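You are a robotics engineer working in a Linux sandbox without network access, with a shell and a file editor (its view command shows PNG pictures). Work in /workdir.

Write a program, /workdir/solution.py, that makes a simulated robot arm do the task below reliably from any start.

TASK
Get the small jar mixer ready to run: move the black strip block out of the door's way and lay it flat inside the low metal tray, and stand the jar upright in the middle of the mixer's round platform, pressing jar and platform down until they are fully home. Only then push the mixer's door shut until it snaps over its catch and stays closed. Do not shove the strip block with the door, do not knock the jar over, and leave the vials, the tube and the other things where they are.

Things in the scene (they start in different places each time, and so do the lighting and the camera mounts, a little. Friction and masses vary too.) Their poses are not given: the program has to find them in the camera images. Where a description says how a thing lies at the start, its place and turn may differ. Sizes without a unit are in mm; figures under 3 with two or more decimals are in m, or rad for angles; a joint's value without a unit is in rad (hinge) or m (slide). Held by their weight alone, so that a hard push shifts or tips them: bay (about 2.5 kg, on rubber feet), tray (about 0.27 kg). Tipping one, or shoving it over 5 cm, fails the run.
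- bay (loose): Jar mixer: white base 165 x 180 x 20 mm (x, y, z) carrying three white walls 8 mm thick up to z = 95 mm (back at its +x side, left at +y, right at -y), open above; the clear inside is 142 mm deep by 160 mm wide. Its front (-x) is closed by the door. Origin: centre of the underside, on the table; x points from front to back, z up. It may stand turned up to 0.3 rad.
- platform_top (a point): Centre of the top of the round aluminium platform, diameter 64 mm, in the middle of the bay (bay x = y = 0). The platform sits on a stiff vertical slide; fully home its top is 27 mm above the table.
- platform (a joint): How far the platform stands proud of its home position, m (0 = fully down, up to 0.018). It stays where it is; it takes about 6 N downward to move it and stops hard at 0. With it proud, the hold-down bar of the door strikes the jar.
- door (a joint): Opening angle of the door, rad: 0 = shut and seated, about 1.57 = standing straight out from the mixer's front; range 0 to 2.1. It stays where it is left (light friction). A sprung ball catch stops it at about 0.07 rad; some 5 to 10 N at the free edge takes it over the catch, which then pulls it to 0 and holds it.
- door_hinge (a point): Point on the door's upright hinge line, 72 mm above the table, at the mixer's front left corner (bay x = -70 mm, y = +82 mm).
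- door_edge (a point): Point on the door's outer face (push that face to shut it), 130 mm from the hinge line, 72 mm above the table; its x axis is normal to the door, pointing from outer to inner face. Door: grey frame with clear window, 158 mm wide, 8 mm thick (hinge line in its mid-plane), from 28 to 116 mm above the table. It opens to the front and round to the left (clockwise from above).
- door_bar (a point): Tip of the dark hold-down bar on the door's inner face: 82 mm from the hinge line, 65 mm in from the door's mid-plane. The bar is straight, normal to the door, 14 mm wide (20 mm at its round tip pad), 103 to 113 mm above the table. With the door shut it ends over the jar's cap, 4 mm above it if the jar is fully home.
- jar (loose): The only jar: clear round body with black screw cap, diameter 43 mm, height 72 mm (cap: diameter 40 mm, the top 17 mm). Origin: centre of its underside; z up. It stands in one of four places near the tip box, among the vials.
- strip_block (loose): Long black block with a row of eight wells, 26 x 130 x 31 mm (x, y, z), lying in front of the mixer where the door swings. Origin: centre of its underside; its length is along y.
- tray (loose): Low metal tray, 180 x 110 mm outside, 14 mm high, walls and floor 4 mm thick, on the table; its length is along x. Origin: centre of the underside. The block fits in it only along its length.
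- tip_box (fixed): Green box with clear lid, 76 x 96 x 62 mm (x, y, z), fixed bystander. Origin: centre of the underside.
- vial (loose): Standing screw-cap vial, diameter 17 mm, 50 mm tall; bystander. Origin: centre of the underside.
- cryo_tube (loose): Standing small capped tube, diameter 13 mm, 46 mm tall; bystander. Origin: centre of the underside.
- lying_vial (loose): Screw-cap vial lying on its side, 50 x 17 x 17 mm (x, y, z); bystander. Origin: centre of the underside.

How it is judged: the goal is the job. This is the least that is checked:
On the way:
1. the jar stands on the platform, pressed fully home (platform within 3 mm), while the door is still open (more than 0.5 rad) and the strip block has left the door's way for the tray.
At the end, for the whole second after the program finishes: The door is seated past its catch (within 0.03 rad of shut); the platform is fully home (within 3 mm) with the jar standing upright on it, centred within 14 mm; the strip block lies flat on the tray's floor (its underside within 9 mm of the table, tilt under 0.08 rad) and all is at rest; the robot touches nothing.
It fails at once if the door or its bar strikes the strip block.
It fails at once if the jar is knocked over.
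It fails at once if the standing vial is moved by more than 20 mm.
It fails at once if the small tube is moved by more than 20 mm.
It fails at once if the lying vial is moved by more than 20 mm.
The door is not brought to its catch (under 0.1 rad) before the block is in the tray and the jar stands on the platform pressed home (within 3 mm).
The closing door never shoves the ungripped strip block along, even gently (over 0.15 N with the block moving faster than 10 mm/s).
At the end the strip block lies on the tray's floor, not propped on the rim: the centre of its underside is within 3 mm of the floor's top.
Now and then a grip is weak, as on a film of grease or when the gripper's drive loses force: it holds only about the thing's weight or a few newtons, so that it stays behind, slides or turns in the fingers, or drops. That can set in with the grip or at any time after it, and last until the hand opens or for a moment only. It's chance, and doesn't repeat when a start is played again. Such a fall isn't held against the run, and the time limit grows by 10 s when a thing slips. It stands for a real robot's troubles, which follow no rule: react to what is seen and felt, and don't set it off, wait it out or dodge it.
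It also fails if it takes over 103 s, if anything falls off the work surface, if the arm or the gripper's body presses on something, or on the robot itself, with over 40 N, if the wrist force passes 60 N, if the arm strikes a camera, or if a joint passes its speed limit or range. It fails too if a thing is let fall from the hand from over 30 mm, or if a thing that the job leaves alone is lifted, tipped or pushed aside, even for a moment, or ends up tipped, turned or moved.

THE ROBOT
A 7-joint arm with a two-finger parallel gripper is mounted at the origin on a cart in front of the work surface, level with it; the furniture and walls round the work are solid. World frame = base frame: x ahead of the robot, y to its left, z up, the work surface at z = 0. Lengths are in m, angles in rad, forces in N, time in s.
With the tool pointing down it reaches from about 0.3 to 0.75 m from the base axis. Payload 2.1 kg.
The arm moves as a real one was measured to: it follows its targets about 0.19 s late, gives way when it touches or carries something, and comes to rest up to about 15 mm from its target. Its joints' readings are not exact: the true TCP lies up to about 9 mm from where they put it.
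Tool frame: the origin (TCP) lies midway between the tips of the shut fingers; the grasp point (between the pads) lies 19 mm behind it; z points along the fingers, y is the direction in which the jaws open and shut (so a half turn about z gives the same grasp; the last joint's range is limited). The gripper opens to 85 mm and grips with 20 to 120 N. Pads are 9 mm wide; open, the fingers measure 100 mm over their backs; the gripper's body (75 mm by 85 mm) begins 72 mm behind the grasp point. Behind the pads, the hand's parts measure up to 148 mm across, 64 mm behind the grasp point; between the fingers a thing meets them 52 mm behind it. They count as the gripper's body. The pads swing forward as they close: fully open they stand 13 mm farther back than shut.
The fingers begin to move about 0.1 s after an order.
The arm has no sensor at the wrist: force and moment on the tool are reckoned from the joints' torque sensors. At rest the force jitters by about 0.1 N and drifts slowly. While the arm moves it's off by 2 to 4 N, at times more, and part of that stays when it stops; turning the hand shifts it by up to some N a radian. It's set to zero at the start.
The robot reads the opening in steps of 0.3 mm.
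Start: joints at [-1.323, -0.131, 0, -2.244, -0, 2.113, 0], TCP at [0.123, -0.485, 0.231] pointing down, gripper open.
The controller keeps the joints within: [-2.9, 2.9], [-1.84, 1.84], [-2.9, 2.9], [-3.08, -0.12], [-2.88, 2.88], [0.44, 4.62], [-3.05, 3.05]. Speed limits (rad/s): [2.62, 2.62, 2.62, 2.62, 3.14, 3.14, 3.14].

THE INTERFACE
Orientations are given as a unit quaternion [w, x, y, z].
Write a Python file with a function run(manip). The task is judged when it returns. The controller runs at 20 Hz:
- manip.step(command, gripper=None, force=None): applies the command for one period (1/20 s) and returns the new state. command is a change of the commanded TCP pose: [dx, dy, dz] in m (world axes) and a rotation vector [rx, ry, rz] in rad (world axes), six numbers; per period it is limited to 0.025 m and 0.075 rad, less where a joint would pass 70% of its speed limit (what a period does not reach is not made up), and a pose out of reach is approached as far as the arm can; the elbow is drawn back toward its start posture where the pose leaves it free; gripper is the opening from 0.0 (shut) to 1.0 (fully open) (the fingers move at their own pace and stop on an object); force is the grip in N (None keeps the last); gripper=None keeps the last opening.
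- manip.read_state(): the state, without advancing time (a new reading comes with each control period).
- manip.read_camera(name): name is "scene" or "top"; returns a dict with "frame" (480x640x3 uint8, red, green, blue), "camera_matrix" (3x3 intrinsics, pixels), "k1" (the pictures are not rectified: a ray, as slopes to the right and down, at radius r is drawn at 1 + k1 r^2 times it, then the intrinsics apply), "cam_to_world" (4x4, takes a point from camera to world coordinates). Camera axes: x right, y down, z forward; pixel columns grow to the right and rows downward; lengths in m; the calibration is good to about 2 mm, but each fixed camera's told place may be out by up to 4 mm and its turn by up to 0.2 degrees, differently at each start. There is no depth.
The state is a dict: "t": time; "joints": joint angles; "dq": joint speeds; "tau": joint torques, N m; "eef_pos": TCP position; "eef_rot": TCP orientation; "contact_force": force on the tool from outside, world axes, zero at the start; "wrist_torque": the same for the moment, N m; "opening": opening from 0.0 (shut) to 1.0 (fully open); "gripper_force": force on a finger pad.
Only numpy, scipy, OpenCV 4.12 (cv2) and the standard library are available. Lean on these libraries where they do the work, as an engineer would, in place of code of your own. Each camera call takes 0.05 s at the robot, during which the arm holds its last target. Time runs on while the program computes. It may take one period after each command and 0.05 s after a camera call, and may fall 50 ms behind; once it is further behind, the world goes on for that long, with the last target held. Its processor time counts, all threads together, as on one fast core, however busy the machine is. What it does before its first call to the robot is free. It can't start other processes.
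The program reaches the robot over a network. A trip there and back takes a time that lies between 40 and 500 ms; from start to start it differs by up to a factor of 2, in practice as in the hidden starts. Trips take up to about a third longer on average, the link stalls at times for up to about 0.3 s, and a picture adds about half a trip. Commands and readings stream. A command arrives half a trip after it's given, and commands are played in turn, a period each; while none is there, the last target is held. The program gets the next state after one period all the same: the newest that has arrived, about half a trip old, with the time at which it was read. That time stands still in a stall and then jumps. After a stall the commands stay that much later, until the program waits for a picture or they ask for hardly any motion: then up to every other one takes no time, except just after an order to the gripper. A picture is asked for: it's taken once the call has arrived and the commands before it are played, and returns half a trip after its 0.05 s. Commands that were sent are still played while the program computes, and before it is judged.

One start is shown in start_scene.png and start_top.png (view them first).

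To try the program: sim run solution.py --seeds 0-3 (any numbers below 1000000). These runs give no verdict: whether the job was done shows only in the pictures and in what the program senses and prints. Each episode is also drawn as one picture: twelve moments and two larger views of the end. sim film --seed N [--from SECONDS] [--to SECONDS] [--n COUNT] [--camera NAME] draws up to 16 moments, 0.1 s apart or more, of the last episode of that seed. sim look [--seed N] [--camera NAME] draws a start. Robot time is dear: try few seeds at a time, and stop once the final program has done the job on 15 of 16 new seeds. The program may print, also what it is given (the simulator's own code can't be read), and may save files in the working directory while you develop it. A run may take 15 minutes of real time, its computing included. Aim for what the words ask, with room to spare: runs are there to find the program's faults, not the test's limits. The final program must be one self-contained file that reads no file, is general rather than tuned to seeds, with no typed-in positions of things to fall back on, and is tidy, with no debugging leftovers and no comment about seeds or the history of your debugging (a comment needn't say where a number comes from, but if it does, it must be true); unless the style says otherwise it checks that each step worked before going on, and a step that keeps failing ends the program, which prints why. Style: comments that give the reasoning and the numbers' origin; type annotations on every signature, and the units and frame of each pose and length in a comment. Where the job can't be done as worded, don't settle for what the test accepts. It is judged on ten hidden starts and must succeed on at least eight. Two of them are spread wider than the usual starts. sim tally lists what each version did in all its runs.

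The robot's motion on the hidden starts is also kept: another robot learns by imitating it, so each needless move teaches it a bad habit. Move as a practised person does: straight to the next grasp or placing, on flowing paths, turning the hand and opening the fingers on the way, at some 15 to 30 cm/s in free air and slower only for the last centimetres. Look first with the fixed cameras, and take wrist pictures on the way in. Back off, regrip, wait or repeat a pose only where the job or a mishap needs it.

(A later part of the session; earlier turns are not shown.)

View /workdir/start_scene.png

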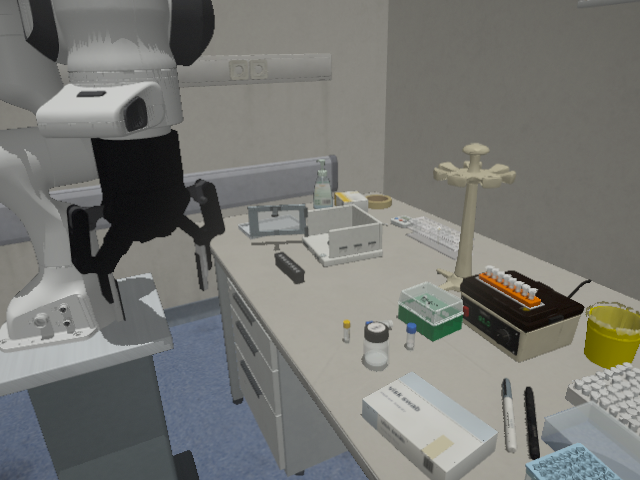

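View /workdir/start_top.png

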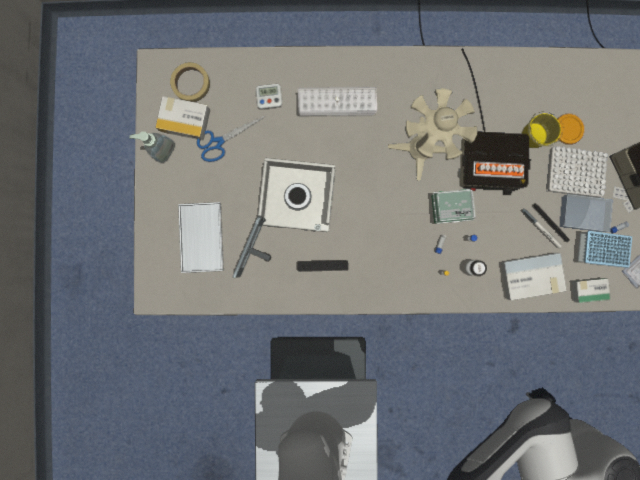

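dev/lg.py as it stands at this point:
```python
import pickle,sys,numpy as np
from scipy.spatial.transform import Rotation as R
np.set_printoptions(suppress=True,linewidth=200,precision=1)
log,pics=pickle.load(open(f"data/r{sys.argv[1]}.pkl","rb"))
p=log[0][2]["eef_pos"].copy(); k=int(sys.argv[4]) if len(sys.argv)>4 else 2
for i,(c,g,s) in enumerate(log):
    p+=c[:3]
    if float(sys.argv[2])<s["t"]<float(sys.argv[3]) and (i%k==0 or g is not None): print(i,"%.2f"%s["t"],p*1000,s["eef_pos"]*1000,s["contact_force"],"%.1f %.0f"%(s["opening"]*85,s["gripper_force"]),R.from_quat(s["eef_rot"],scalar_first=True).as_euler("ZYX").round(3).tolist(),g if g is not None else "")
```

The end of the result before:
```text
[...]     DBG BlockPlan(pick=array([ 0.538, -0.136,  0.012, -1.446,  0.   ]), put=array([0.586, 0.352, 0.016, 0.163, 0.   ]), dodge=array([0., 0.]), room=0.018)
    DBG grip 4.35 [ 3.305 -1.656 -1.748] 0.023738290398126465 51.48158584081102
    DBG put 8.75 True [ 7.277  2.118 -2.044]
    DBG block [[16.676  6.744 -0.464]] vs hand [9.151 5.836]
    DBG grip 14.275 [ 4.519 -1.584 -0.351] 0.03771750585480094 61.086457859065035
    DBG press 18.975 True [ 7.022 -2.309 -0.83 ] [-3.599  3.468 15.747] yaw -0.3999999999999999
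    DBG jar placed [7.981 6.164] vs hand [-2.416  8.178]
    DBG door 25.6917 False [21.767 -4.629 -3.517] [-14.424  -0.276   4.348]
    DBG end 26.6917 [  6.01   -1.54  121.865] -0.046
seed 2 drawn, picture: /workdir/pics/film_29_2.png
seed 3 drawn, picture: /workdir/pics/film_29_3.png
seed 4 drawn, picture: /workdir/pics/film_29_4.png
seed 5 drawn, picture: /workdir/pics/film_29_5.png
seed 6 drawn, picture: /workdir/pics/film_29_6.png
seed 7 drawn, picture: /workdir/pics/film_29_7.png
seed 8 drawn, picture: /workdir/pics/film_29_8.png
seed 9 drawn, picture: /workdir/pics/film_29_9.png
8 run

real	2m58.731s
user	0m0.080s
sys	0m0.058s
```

```bash
cd /workdir; python3 dev/lg.py 9 23 26.2 1; echo; python3 dev/lg.py 5 24.2 26.2 1; echo;  python3 dev/lg.py 9 16.5 19.3 2
```

View /workdir/pics/film_29_6.png

```text
440 23.04 [524.1 -77.8  69.4] [487.8 -34.1  72.9] [-5.6  5.4 -0.3] -0.0 0 [0.169, -0.366, 3.128] 
441 23.09 [530.3 -83.4  69.2] [491.3 -41.2  73. ] [-3.9  3.7 -0.5] -0.0 0 [0.169, -0.365, 3.128] 
442 23.13 [536.8 -88.7  68.9] [494.6 -47.1  73. ] [-3.3  3.5 -0.7] -0.0 0 [0.169, -0.363, 3.129] 
443 23.18 [543.6 -93.5  68.7] [498.2 -52.8  73.1] [-3.8  3.1 -1.5] -0.0 0 [0.169, -0.362, 3.131] 
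444 23.24 [550.8 -98.   68.4] [504.7 -61.4  73.2] [-3.9  5.6 -0.3] -0.0 0 [0.166, -0.36, 3.134] 
445 23.29 [ 558.1 -102.    68.1] [510.  -67.6  73.2] [-2.1  5.  -1.7] -0.0 0 [0.164, -0.359, 3.136] 
446 23.33 [ 565.7 -105.5   67.8] [514.7 -72.4  73.2] [-2.6  5.  -1.4] -0.0 0 [0.162, -0.359, 3.138] 
447 23.39 [ 573.4 -108.5   67.5] [521.9 -78.8  73.3] [-4.5  5.2 -2.3] -0.0 0 [0.158, -0.359, 3.141] 
448 23.43 [ 581.1 -111.1   67.3] [527.2 -83.1  73.3] [-3.4  5.5 -1.5] -0.0 0 [0.156, -0.359, -3.14] 
449 23.48 [ 588.5 -113.3   67. ] [533.9 -88.   73.2] [-3.7  3.4 -0.7] -0.0 0 [0.154, -0.359, -3.138] 
450 23.54 [ 595.4 -114.9   66.8] [542.1 -93.1  73.2] [-3.   2.7 -1.2] -0.0 0 [0.153, -0.359, -3.137] 
451 23.59 [ 601.4 -116.2   66.5] [549.5 -97.   73.3] [-3.3  3.4 -0.8] -0.0 0 [0.156, -0.359, -3.137] 
452 23.64 [ 606.4 -117.    66.2] [ 557.  -100.4   73.2] [-4.2  3.1  0.4] -0.0 0 [0.16, -0.359, -3.138] 
453 23.69 [ 610.5 -117.6   66. ] [ 564.5 -103.5   73. ] [-3.2  2.4 -1.6] -0.0 0 [0.166, -0.359, -3.139] 
454 23.74 [ 613.6 -118.    65.7] [ 571.9 -106.2   72.6] [-4.8  3.3 -2. ] -0.0 0 [0.17, -0.358, -3.141] 
455 23.79 [ 616.1 -118.2   65.6] [ 579.2 -108.6   72.1] [-4.8  3.2 -1.3] -0.0 0 [0.173, -0.357, 3.141] 
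456 23.84 [ 618.2 -118.2   65.5] [ 586.  -110.7   71.4] [-4.4  2.7 -1.1] -0.0 0 [0.176, -0.356, 3.14] 
457 23.89 [ 620.  -118.2   65.5] [ 592.2 -112.5   70.6] [-3.4  3.   1. ] -0.0 0 [0.177, -0.354, 3.139] 
458 23.94 [ 621.8 -118.1   65.6] [ 597.7 -113.9   69.7] [-3.8  3.1  0.1] -0.0 0 [0.178, -0.353, 3.138] 
459 23.98 [ 623.5 -117.9   65.7] [ 601.  -114.8   69.1] [-3.7  2.4 -1.9] -0.0 0 [0.177, -0.352, 3.137] 
460 24.03 [ 625.2 -117.7   66. ] [ 605.7 -116.    67.9] [-3.   2.5 -0.6] -0.0 0 [0.177, -0.351, 3.136] 
461 24.09 [ 627.  -117.4   66.3] [ 609.4 -117.    66.9] [-2.8  1.8 -2.1] -0.0 0 [0.175, -0.349, 3.135] 
462 24.14 [ 628.7 -117.    66.8] [ 610.6 -117.2   66.2] [-11.9   2.3   5.8] -0.0 5 [0.174, -0.346, 3.136] 
463 24.19 [ 630.4 -116.7   67.2] [ 610.5 -117.2   66.2] [-8.1  3.4  0.4] -0.0 3 [0.172, -0.342, 3.139] 
464 24.23 [ 632.1 -116.5   67.2] [ 610.5 -117.1   66.3] [-8.1  2.9 -0.2] -0.0 3 [0.171, -0.341, 3.141] 
465 24.29 [ 633.9 -116.4   67.2] [ 610.6 -117.1   66.3] [-9.1  3.   1.4] -0.0 3 [0.169, -0.338, -3.14] 
466 24.34 [ 635.6 -116.2   67.2] [ 610.7 -117.1   66.3] [-9.8  2.8  1.4] -0.0 4 [0.168, -0.336, -3.139] 
467 24.39 [ 637.4 -116.    67.2] [ 610.8 -117.1   66.3] [-10.3   2.6   1.4] -0.0 4 [0.167, -0.334, -3.138] 
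468 24.44 [ 639.1 -115.9   67.2] [ 610.8 -117.1   66.3] [-11.2   3.1   2.3] -0.0 5 [0.166, -0.332, -3.136] 
469 24.48 [ 640.9 -115.7   67.2] [ 610.9 -117.1   66.3] [-12.    2.6   2.7] -0.0 5 [0.165, -0.33, -3.135] 
470 24.54 [ 642.6 -115.6   67.2] [ 611.  -117.1   66.3] [-13.    2.5   3.4] -0.0 5 [0.164, -0.328, -3.134] 
471 24.59 [ 644.3 -115.4   67.2] [ 611.1 -117.1   66.3] [-13.7   2.2   3.6] -0.0 6 [0.164, -0.325, -3.132] 
472 24.64 [ 646.1 -115.2   67.2] [ 611.1 -117.1   66.3] [-14.6   2.1   4.5] -0.0 6 [0.164, -0.323, -3.131] 
473 24.68 [ 647.8 -115.1   67.2] [ 611.2 -117.1   66.4] [-15.3   2.6   5.5] -0.0 7 [0.163, -0.321, -3.13] 
474 24.74 [ 649.6 -114.9   67.2] [ 611.6 -117.1   66.4] [-13.1   2.3   3.1] -0.0 6 [0.163, -0.319, -3.129] 
475 24.78 [ 651.3 -114.8   67.2] [ 612.4 -117.3   66.4] [-13.7   2.    4.5] -0.0 6 [0.163, -0.319, -3.129] 
476 24.82 [ 653.1 -114.6   67.2] [ 613.6 -117.5   66.4] [-15.    1.9   4. ] -0.0 6 [0.163, -0.318, -3.13] 
477 24.89 [ 654.8 -114.4   67.2] [ 615.9 -118.    66.4] [-15.1   2.5   3.8] -0.0 6 [0.163, -0.319, -3.131] 
478 24.93 [ 656.5 -114.3   67.2] [ 617.5 -118.2   66.4] [-17.    2.2   3.6] -0.0 6 [0.163, -0.319, -3.132] 
479 24.98 [ 658.3 -114.1   67.2] [ 619.5 -118.5   66.4] [-16.2   1.9   3.7] -0.0 6 [0.163, -0.319, -3.133] 
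480 25.04 [ 660.  -114.    67.2] [ 621.7 -118.9   66.4] [-16.1   1.9   2.3] -0.0 6 [0.163, -0.319, -3.134] 
481 25.08 [ 661.8 -113.8   67.2] [ 623.3 -119.1   66.4] [-16.4   1.6   2.6] -0.0 6 [0.163, -0.319, -3.134] 
482 25.13 [ 663.5 -113.6   67.2] [ 625.1 -119.3   66.4] [-16.2   2.6   3. ] -0.0 6 [0.163, -0.319, -3.135] 
483 25.19 [ 665.3 -113.5   67.2] [ 627.1 -119.5   66.4] [-15.4   2.8   4. ] -0.0 6 [0.163, -0.319, -3.135] 
484 25.24 [ 667.  -113.3   67.2] [ 628.7 -119.7   66.4] [-15.2   2.2   4.4] -0.0 6 [0.163, -0.319, -3.136] 
485 25.29 [ 668.7 -113.2   67.2] [ 630.4 -119.9   66.4] [-14.7   2.1   3.4] -0.0 6 [0.163, -0.319, -3.136] 
486 25.34 [ 670.5 -113.    67.2] [ 632.1 -120.    66.4] [-15.9   2.5   4.1] -0.0 6 [0.163, -0.319, -3.136] 
487 25.39 [ 672.2 -112.8   67.2] [ 633.8 -120.1   66.5] [-15.2   2.    3.9] -0.0 6 [0.163, -0.318, -3.137] 
488 25.43 [ 674.  -112.7   67.2] [ 635.2 -120.2   66.5] [-15.    0.5   3.3] -0.0 6 [0.163, -0.318, -3.137] 
489 25.49 [ 675.7 -112.5   67.2] [ 637.2 -120.4   66.5] [-14.5  -0.1   2.9] -0.0 6 [0.163, -0.318, -3.137] 
490 25.52 [ 677.4 -112.4   67.2] [ 638.4 -120.4   66.5] [-14.2  -0.2   3.3] -0.0 6 [0.163, -0.318, -3.138] 
491 25.58 [ 667.1 -113.3   67.2] [ 640.4 -120.5   66.5] [-14.6  -0.2   3.2] -0.0 6 [0.164, -0.318, -3.138] 
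492 25.63 [ 656.7 -114.3   67.2] [ 642.1 -120.6   66.5] [-14.6   0.9   3.9] -0.0 6 [0.164, -0.317, -3.138] 
493 25.69 [ 646.4 -115.2   67.2] [ 644.2 -120.6   66.5] [-14.4  -0.3   4.3] -0.0 6 [0.164, -0.317, -3.139] 
494 25.74 [ 646.1 -115.3   67.3] [ 645.9 -120.7   66.5] [-13.8  -0.3   3.8] -0.0 6 [0.164, -0.317, -3.139] 
495 25.77 [ 645.4 -115.4   67.4] [ 647.  -120.7   66.5] [-14.1  -0.5   4. ] -0.0 6 [0.164, -0.317, -3.139] 
496 25.84 [ 644.  -115.6   67.5] [ 647.8 -120.7   66.3] [-12.6  -0.8   4.4] -0.0 5 [0.163, -0.318, -3.138] 
497 25.89 [ 641.4 -116.    67.9] [ 647.5 -120.8   66.1] [-8.2 -0.1  3. ] -0.0 3 [0.161, -0.318, -3.136] 
498 25.94 [ 637.4 -116.6   68.5] [ 647.1 -120.7   65.8] [-4.8  1.  -0.6] -0.0 0 [0.159, -0.32, -3.134] 
499 25.98 [ 631.9 -117.5   69.6] [ 646.8 -120.5   65.4] [-3.9  1.5 -1.1] -0.0 0 [0.158, -0.322, -3.133] 
500 26.03 [ 624.9 -118.6   71.4] [ 646.1 -119.3   64.2] [-3.4  2.4 -1.7] 0.0 0 [0.157, -0.323, -3.131] 
501 26.09 [ 616.7 -119.9   74.1] [ 645.4 -117.9   63.1] [-3.2  4.  -1.2] 0.0 0 [0.157, -0.324, -3.13] 
502 26.13 [ 607.6 -121.4   78. ] [ 644.7 -117.1   62.2] [-3.2  3.9 -2.2] 0.0 0 [0.157, -0.324, -3.13] 
503 26.19 [ 598.  -122.9   83. ] [ 643.3 -116.5   61.2] [-2.8  3.6 -0.4] 0.0 0 [0.157, -0.325, -3.129] 

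455 24.22 [575.3 -55.7  67.5] [554.1 -50.   70.5] [-4.  -4.3 -0. ] 0.0 0 [-0.131, -0.368, -3.133] 
456 24.27 [576.9 -56.5  67.6] [558.3 -51.2  69.7] [-3.2 -6.3 -1.1] 0.0 0 [-0.131, -0.367, -3.133] 
457 24.31 [578.6 -57.3  67.8] [560.3 -51.8  69.3] [-3.9 -4.6 -1.6] 0.0 0 [-0.131, -0.367, -3.133] 
458 24.38 [580.2 -57.9  68. ] [563.4 -52.8  68.6] [-3.8 -3.1 -2.1] -0.0 0 [-0.131, -0.365, -3.134] 
459 24.43 [581.9 -58.5  68.2] [565.4 -53.5  68.3] [-4.6 -2.8 -1.8] -0.0 0 [-0.132, -0.363, -3.134] 
460 24.48 [583.6 -59.1  68.5] [567.  -54.2  68.1] [-4.6 -2.8 -2.1] -0.0 0 [-0.132, -0.362, -3.135] 
461 24.52 [585.2 -59.6  68.6] [568.6 -54.9  68. ] [-4.7 -2.8 -2.4] -0.0 0 [-0.132, -0.36, -3.135] 
462 24.57 [586.9 -60.   68.8] [569.9 -55.4  68. ] [-4.4 -2.7 -3.1] -0.0 0 [-0.132, -0.359, -3.136] 
463 24.62 [588.6 -60.5  68.9] [571.3 -55.9  68. ] [-4.8 -3.7 -3.2] -0.0 0 [-0.132, -0.357, -3.137] 
464 24.67 [590.3 -60.9  69. ] [572.6 -56.4  68. ] [-6.8 -2.9 -0.4] -0.0 2 [-0.132, -0.355, -3.137] 
465 24.72 [592.  -61.4  69.1] [573.  -56.5  67.9] [-9.6 -2.5  2.7] -0.0 3 [-0.132, -0.351, -3.138] 
466 24.77 [593.7 -61.8  69.1] [573.  -56.5  67.9] [-8.8 -2.5  1.3] -0.0 3 [-0.132, -0.347, -3.139] 
467 24.82 [595.4 -62.1  69.1] [573.1 -56.5  68. ] [-8.3 -2.6  0.3] -0.0 3 [-0.131, -0.343, -3.14] 
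468 24.88 [597.2 -62.5  69.1] [573.1 -56.5  68.1] [-8.5 -2.5 -0.1] -0.0 3 [-0.131, -0.34, -3.141] 
469 24.93 [598.9 -62.8  69.1] [573.2 -56.6  68.1] [-10.   -1.9   0.3] -0.0 4 [-0.131, -0.336, 3.142] 
470 24.98 [600.6 -63.2  69.1] [573.3 -56.6  68.1] [-10.6  -2.1   0.9] -0.0 4 [-0.131, -0.333, 3.141] 
471 25.01 [602.3 -63.5  69.1] [573.4 -56.7  68.1] [-11.3  -1.8   1.4] -0.0 4 [-0.131, -0.332, 3.141] 
472 25.07 [604.  -63.9  69.1] [573.6 -56.7  68.1] [-11.8  -1.6   2.4] -0.0 5 [-0.131, -0.328, 3.14] 
473 25.12 [605.7 -64.2  69.1] [573.6 -56.8  68.1] [-12.4  -1.8   3.2] -0.0 5 [-0.131, -0.325, 3.139] 
474 25.17 [607.4 -64.6  69.1] [573.7 -56.8  68.1] [-13.2  -1.7   3.2] -0.0 6 [-0.131, -0.323, 3.139] 
475 25.23 [609.1 -65.   69.1] [573.8 -56.8  68.2] [-14.1  -1.7   3.6] -0.0 6 [-0.131, -0.32, 3.139] 
476 25.27 [610.9 -65.3  69.1] [573.8 -56.9  68.2] [-15.3  -1.5   4.4] -0.0 7 [-0.131, -0.318, 3.139] 
477 25.32 [612.6 -65.7  69.1] [573.9 -56.9  68.2] [-16.6  -1.3   4.5] -0.0 7 [-0.131, -0.315, 3.138] 
478 25.36 [614.3 -66.   69.1] [574.1 -56.9  68.2] [-16.1  -0.6   4.3] -0.0 7 [-0.131, -0.313, 3.138] 
479 25.42 [616.  -66.4  69.1] [574.8 -57.1  68.3] [-14.9  -1.6   2.5] -0.0 6 [-0.131, -0.311, 3.138] 
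480 25.48 [617.7 -66.7  69.1] [577.  -57.6  68.3] [-11.3  -0.9   0. ] -0.0 4 [-0.131, -0.312, 3.138] 
481 25.52 [605.7 -64.2  69.1] [579.7 -58.1  68.3] [-8.4 -2.2 -0.8] -0.0 2 [-0.131, -0.314, 3.138] 
482 25.57 [593.6 -61.8  69.1] [583.5 -59.   68.1] [-20.7  -1.8  13.3] -0.0 9 [-0.131, -0.315, 3.138] 
483 25.62 [581.6 -59.3  69.1] [585.8 -60.2  68.3] [-12.7  -1.6   1.6] -0.0 5 [-0.131, -0.315, 3.138] 
484 25.68 [581.3 -59.2  69.2] [587.3 -60.9  68.1] [-16.6  -0.9   8.6] -0.0 7 [-0.131, -0.314, 3.138] 
485 25.73 [580.7 -59.2  69.3] [588.5 -61.5  68.2] [-12.5  -1.1   4.1] -0.0 5 [-0.131, -0.314, 3.137] 
486 25.75 [579.2 -59.   69.7] [588.6 -61.7  68.1] [-12.   -1.1   5.4] -0.0 5 [-0.131, -0.314, 3.137] 
487 25.82 [576.6 -58.7  70.4] [588.2 -61.5  67.9] [-6.6 -3.4  2.6] -0.0 2 [-0.13, -0.314, 3.137] 
488 25.87 [572.5 -58.3  71.8] [587.8 -61.4  67.5] [-3.3 -3.5 -0. ] -0.0 0 [-0.13, -0.317, 3.137] 
489 25.93 [566.7 -57.6  74.2] [586.4 -61.   66.1] [-2.9 -3.4 -0.7] 0.0 0 [-0.13, -0.321, 3.137] 
490 25.98 [559.3 -56.8  77.6] [584.6 -60.6  64.4] [-2.  -3.5 -1.3] 0.0 0 [-0.129, -0.322, 3.138] 
491 26.02 [550.7 -55.7  82.3] [583.  -60.3  63.1] [-1.9 -3.9 -2.5] 0.0 0 [-0.129, -0.322, 3.138] 
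492 26.06 [541.3 -54.6  88. ] [581.5 -60.   62.1] [-2.5 -3.6 -0.7] 0.0 0 [-0.129, -0.321, 3.138] 
493 26.11 [531.8 -53.3  94.3] [579.5 -59.8  61.4] [-1.8 -3.9 -1.9] 0.0 0 [-0.128, -0.321, 3.138] 
494 26.17 [522.7 -52.2 100.7] [576.7 -59.5  61.3] [-1.8 -4.4 -1.1] 0.0 0 [-0.129, -0.32, 3.138] 

316 16.53 [689.9 -71.2 170. ] [ 633.5 -120.1  177.4] [-1.6  0.4 -2.4] 37.7 61 [-0.399, 0.004, -3.14] 
318 16.63 [697.7 -63.  155.7] [ 651.  -100.7  177.1] [-1.5  2.5 -3.7] 37.7 61 [-0.399, 0.005, -3.141] 
320 16.73 [700.6 -60.1 137.6] [667.5 -82.5 175.1] [-1.5  1.7 -1.6] 37.7 61 [-0.399, 0.004, -3.141] 
322 16.83 [701.3 -59.8 121. ] [681.3 -67.6 168.5] [-0.6  2.8 -1.1] 37.7 61 [-0.398, 0.003, -3.141] 
324 16.93 [701.4 -59.9 108.3] [688.1 -58.  155.2] [ 1.   3.1 -0.9] 37.7 61 [-0.398, 0.011, 3.139] 
326 17.03 [702.4 -59.9  99.1] [689.9 -54.3 137.3] [-0.3  2.7 -3.7] 37.7 61 [-0.399, 0.024, 3.135] 
328 17.09 [703.7 -59.6  92.7] [690.6 -54.2 126.3] [-2.   1.1 -3.5] 37.7 61 [-0.4, 0.028, 3.134] 
330 17.23 [704.5 -59.1  88.3] [692.3 -55.6 104.8] [-1.7  1.9 -4.5] 37.7 61 [-0.402, 0.032, 3.134] 
332 17.32 [704.8 -58.3  84.7] [694.2 -56.6  94.1] [-1.   0.9 -4.3] 37.7 61 [-0.404, 0.029, 3.135] 
334 17.43 [704.7 -57.5  81.2] [696.4 -57.   88. ] [-0.4  1.8 -1.5] 37.7 61 [-0.404, 0.024, 3.137] 
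336 17.52 [704.3 -56.6  77.7] [698.5 -57.   85.6] [-0.4  2.4 -0.3] 37.7 61 [-0.404, 0.019, 3.14] 
338 17.62 [703.4 -56.   74.2] [700.5 -56.8  84.7] [-1.2  2.3  1.4] 37.7 61 [-0.403, 0.012, -3.141] 
340 17.73 [703.4 -56.   70.7] [702.3 -56.2  84.4] [-1.3  3.   4. ] 37.7 61 [-0.402, 0.005, -3.14] 
342 17.83 [703.4 -56.   67.2] [703.  -55.6  82.9] [-2.4  2.5  4. ] 37.7 62 [-0.401, -0.0, -3.14] 
344 17.93 [703.4 -56.   63.7] [702.8 -55.3  80.4] [-1.6  2.6  3. ] 37.7 62 [-0.4, -0.004, -3.14] 
346 18.02 [703.4 -56.   60.2] [702.4 -55.   78.2] [-0.7  2.9  3.8] 37.7 62 [-0.399, -0.006, -3.141] 
348 18.13 [703.4 -56.   56.7] [701.9 -54.8  74.9] [-0.7  2.6  2.6] 37.7 62 [-0.399, -0.008, -3.141] 
350 18.23 [703.4 -56.   53.2] [701.8 -54.8  71.9] [-1.2  2.8  2.3] 37.7 62 [-0.398, -0.008, 3.141] 
352 18.33 [703.4 -56.   49.7] [701.8 -54.8  68.5] [-1.9  2.8 13.3] 37.7 63 [-0.398, -0.009, 3.141] 
354 18.43 [703.4 -56.   46.2] [702.2 -54.9  68.5] [-2.3  2.8  6.5] 37.7 62 [-0.398, -0.011, 3.141] 
356 18.53 [703.4 -56.   42.7] [702.2 -54.9  68.5] [-2.1  3.1  7.2] 37.7 62 [-0.397, -0.011, 3.14] 
358 18.63 [703.4 -56.   39.2] [702.3 -54.9  68.4] [-2.6  3.4  8.9] 37.7 62 [-0.397, -0.011, 3.139] 
360 18.73 [703.4 -56.   35.7] [702.3 -54.9  68.3] [-2.9  3.5 10.9] 37.7 63 [-0.397, -0.012, 3.138] 
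362 18.82 [703.4 -56.   32.3] [702.6 -54.9  68.3] [-2.9  3.7 12.7] 37.7 63 [-0.397, -0.013, 3.138] 
364 18.93 [703.4 -56.   55.7] [703.  -55.   68.2] [-3.8  3.5 14.9] 37.7 63 [-0.397, -0.015, 3.138] 
366 19.03 [703.4 -56.   67.4] [703.3 -55.1  68.1] [-3.7  2.9 16.7] 37.7 63 [-0.396, -0.016, 3.138] 0.7764705882352941
368 19.13 [703.4 -56.   67.4] [703.7 -55.1  68.4] [-2.7  2.8 11.6] 37.7 63 [-0.396, -0.018, 3.138] 
370 19.23 [703.4 -56.   67.4] [703.8 -55.2  68.9] [-1.2  2.6  2.1] 37.7 62 [-0.396, -0.019, 3.137]
```

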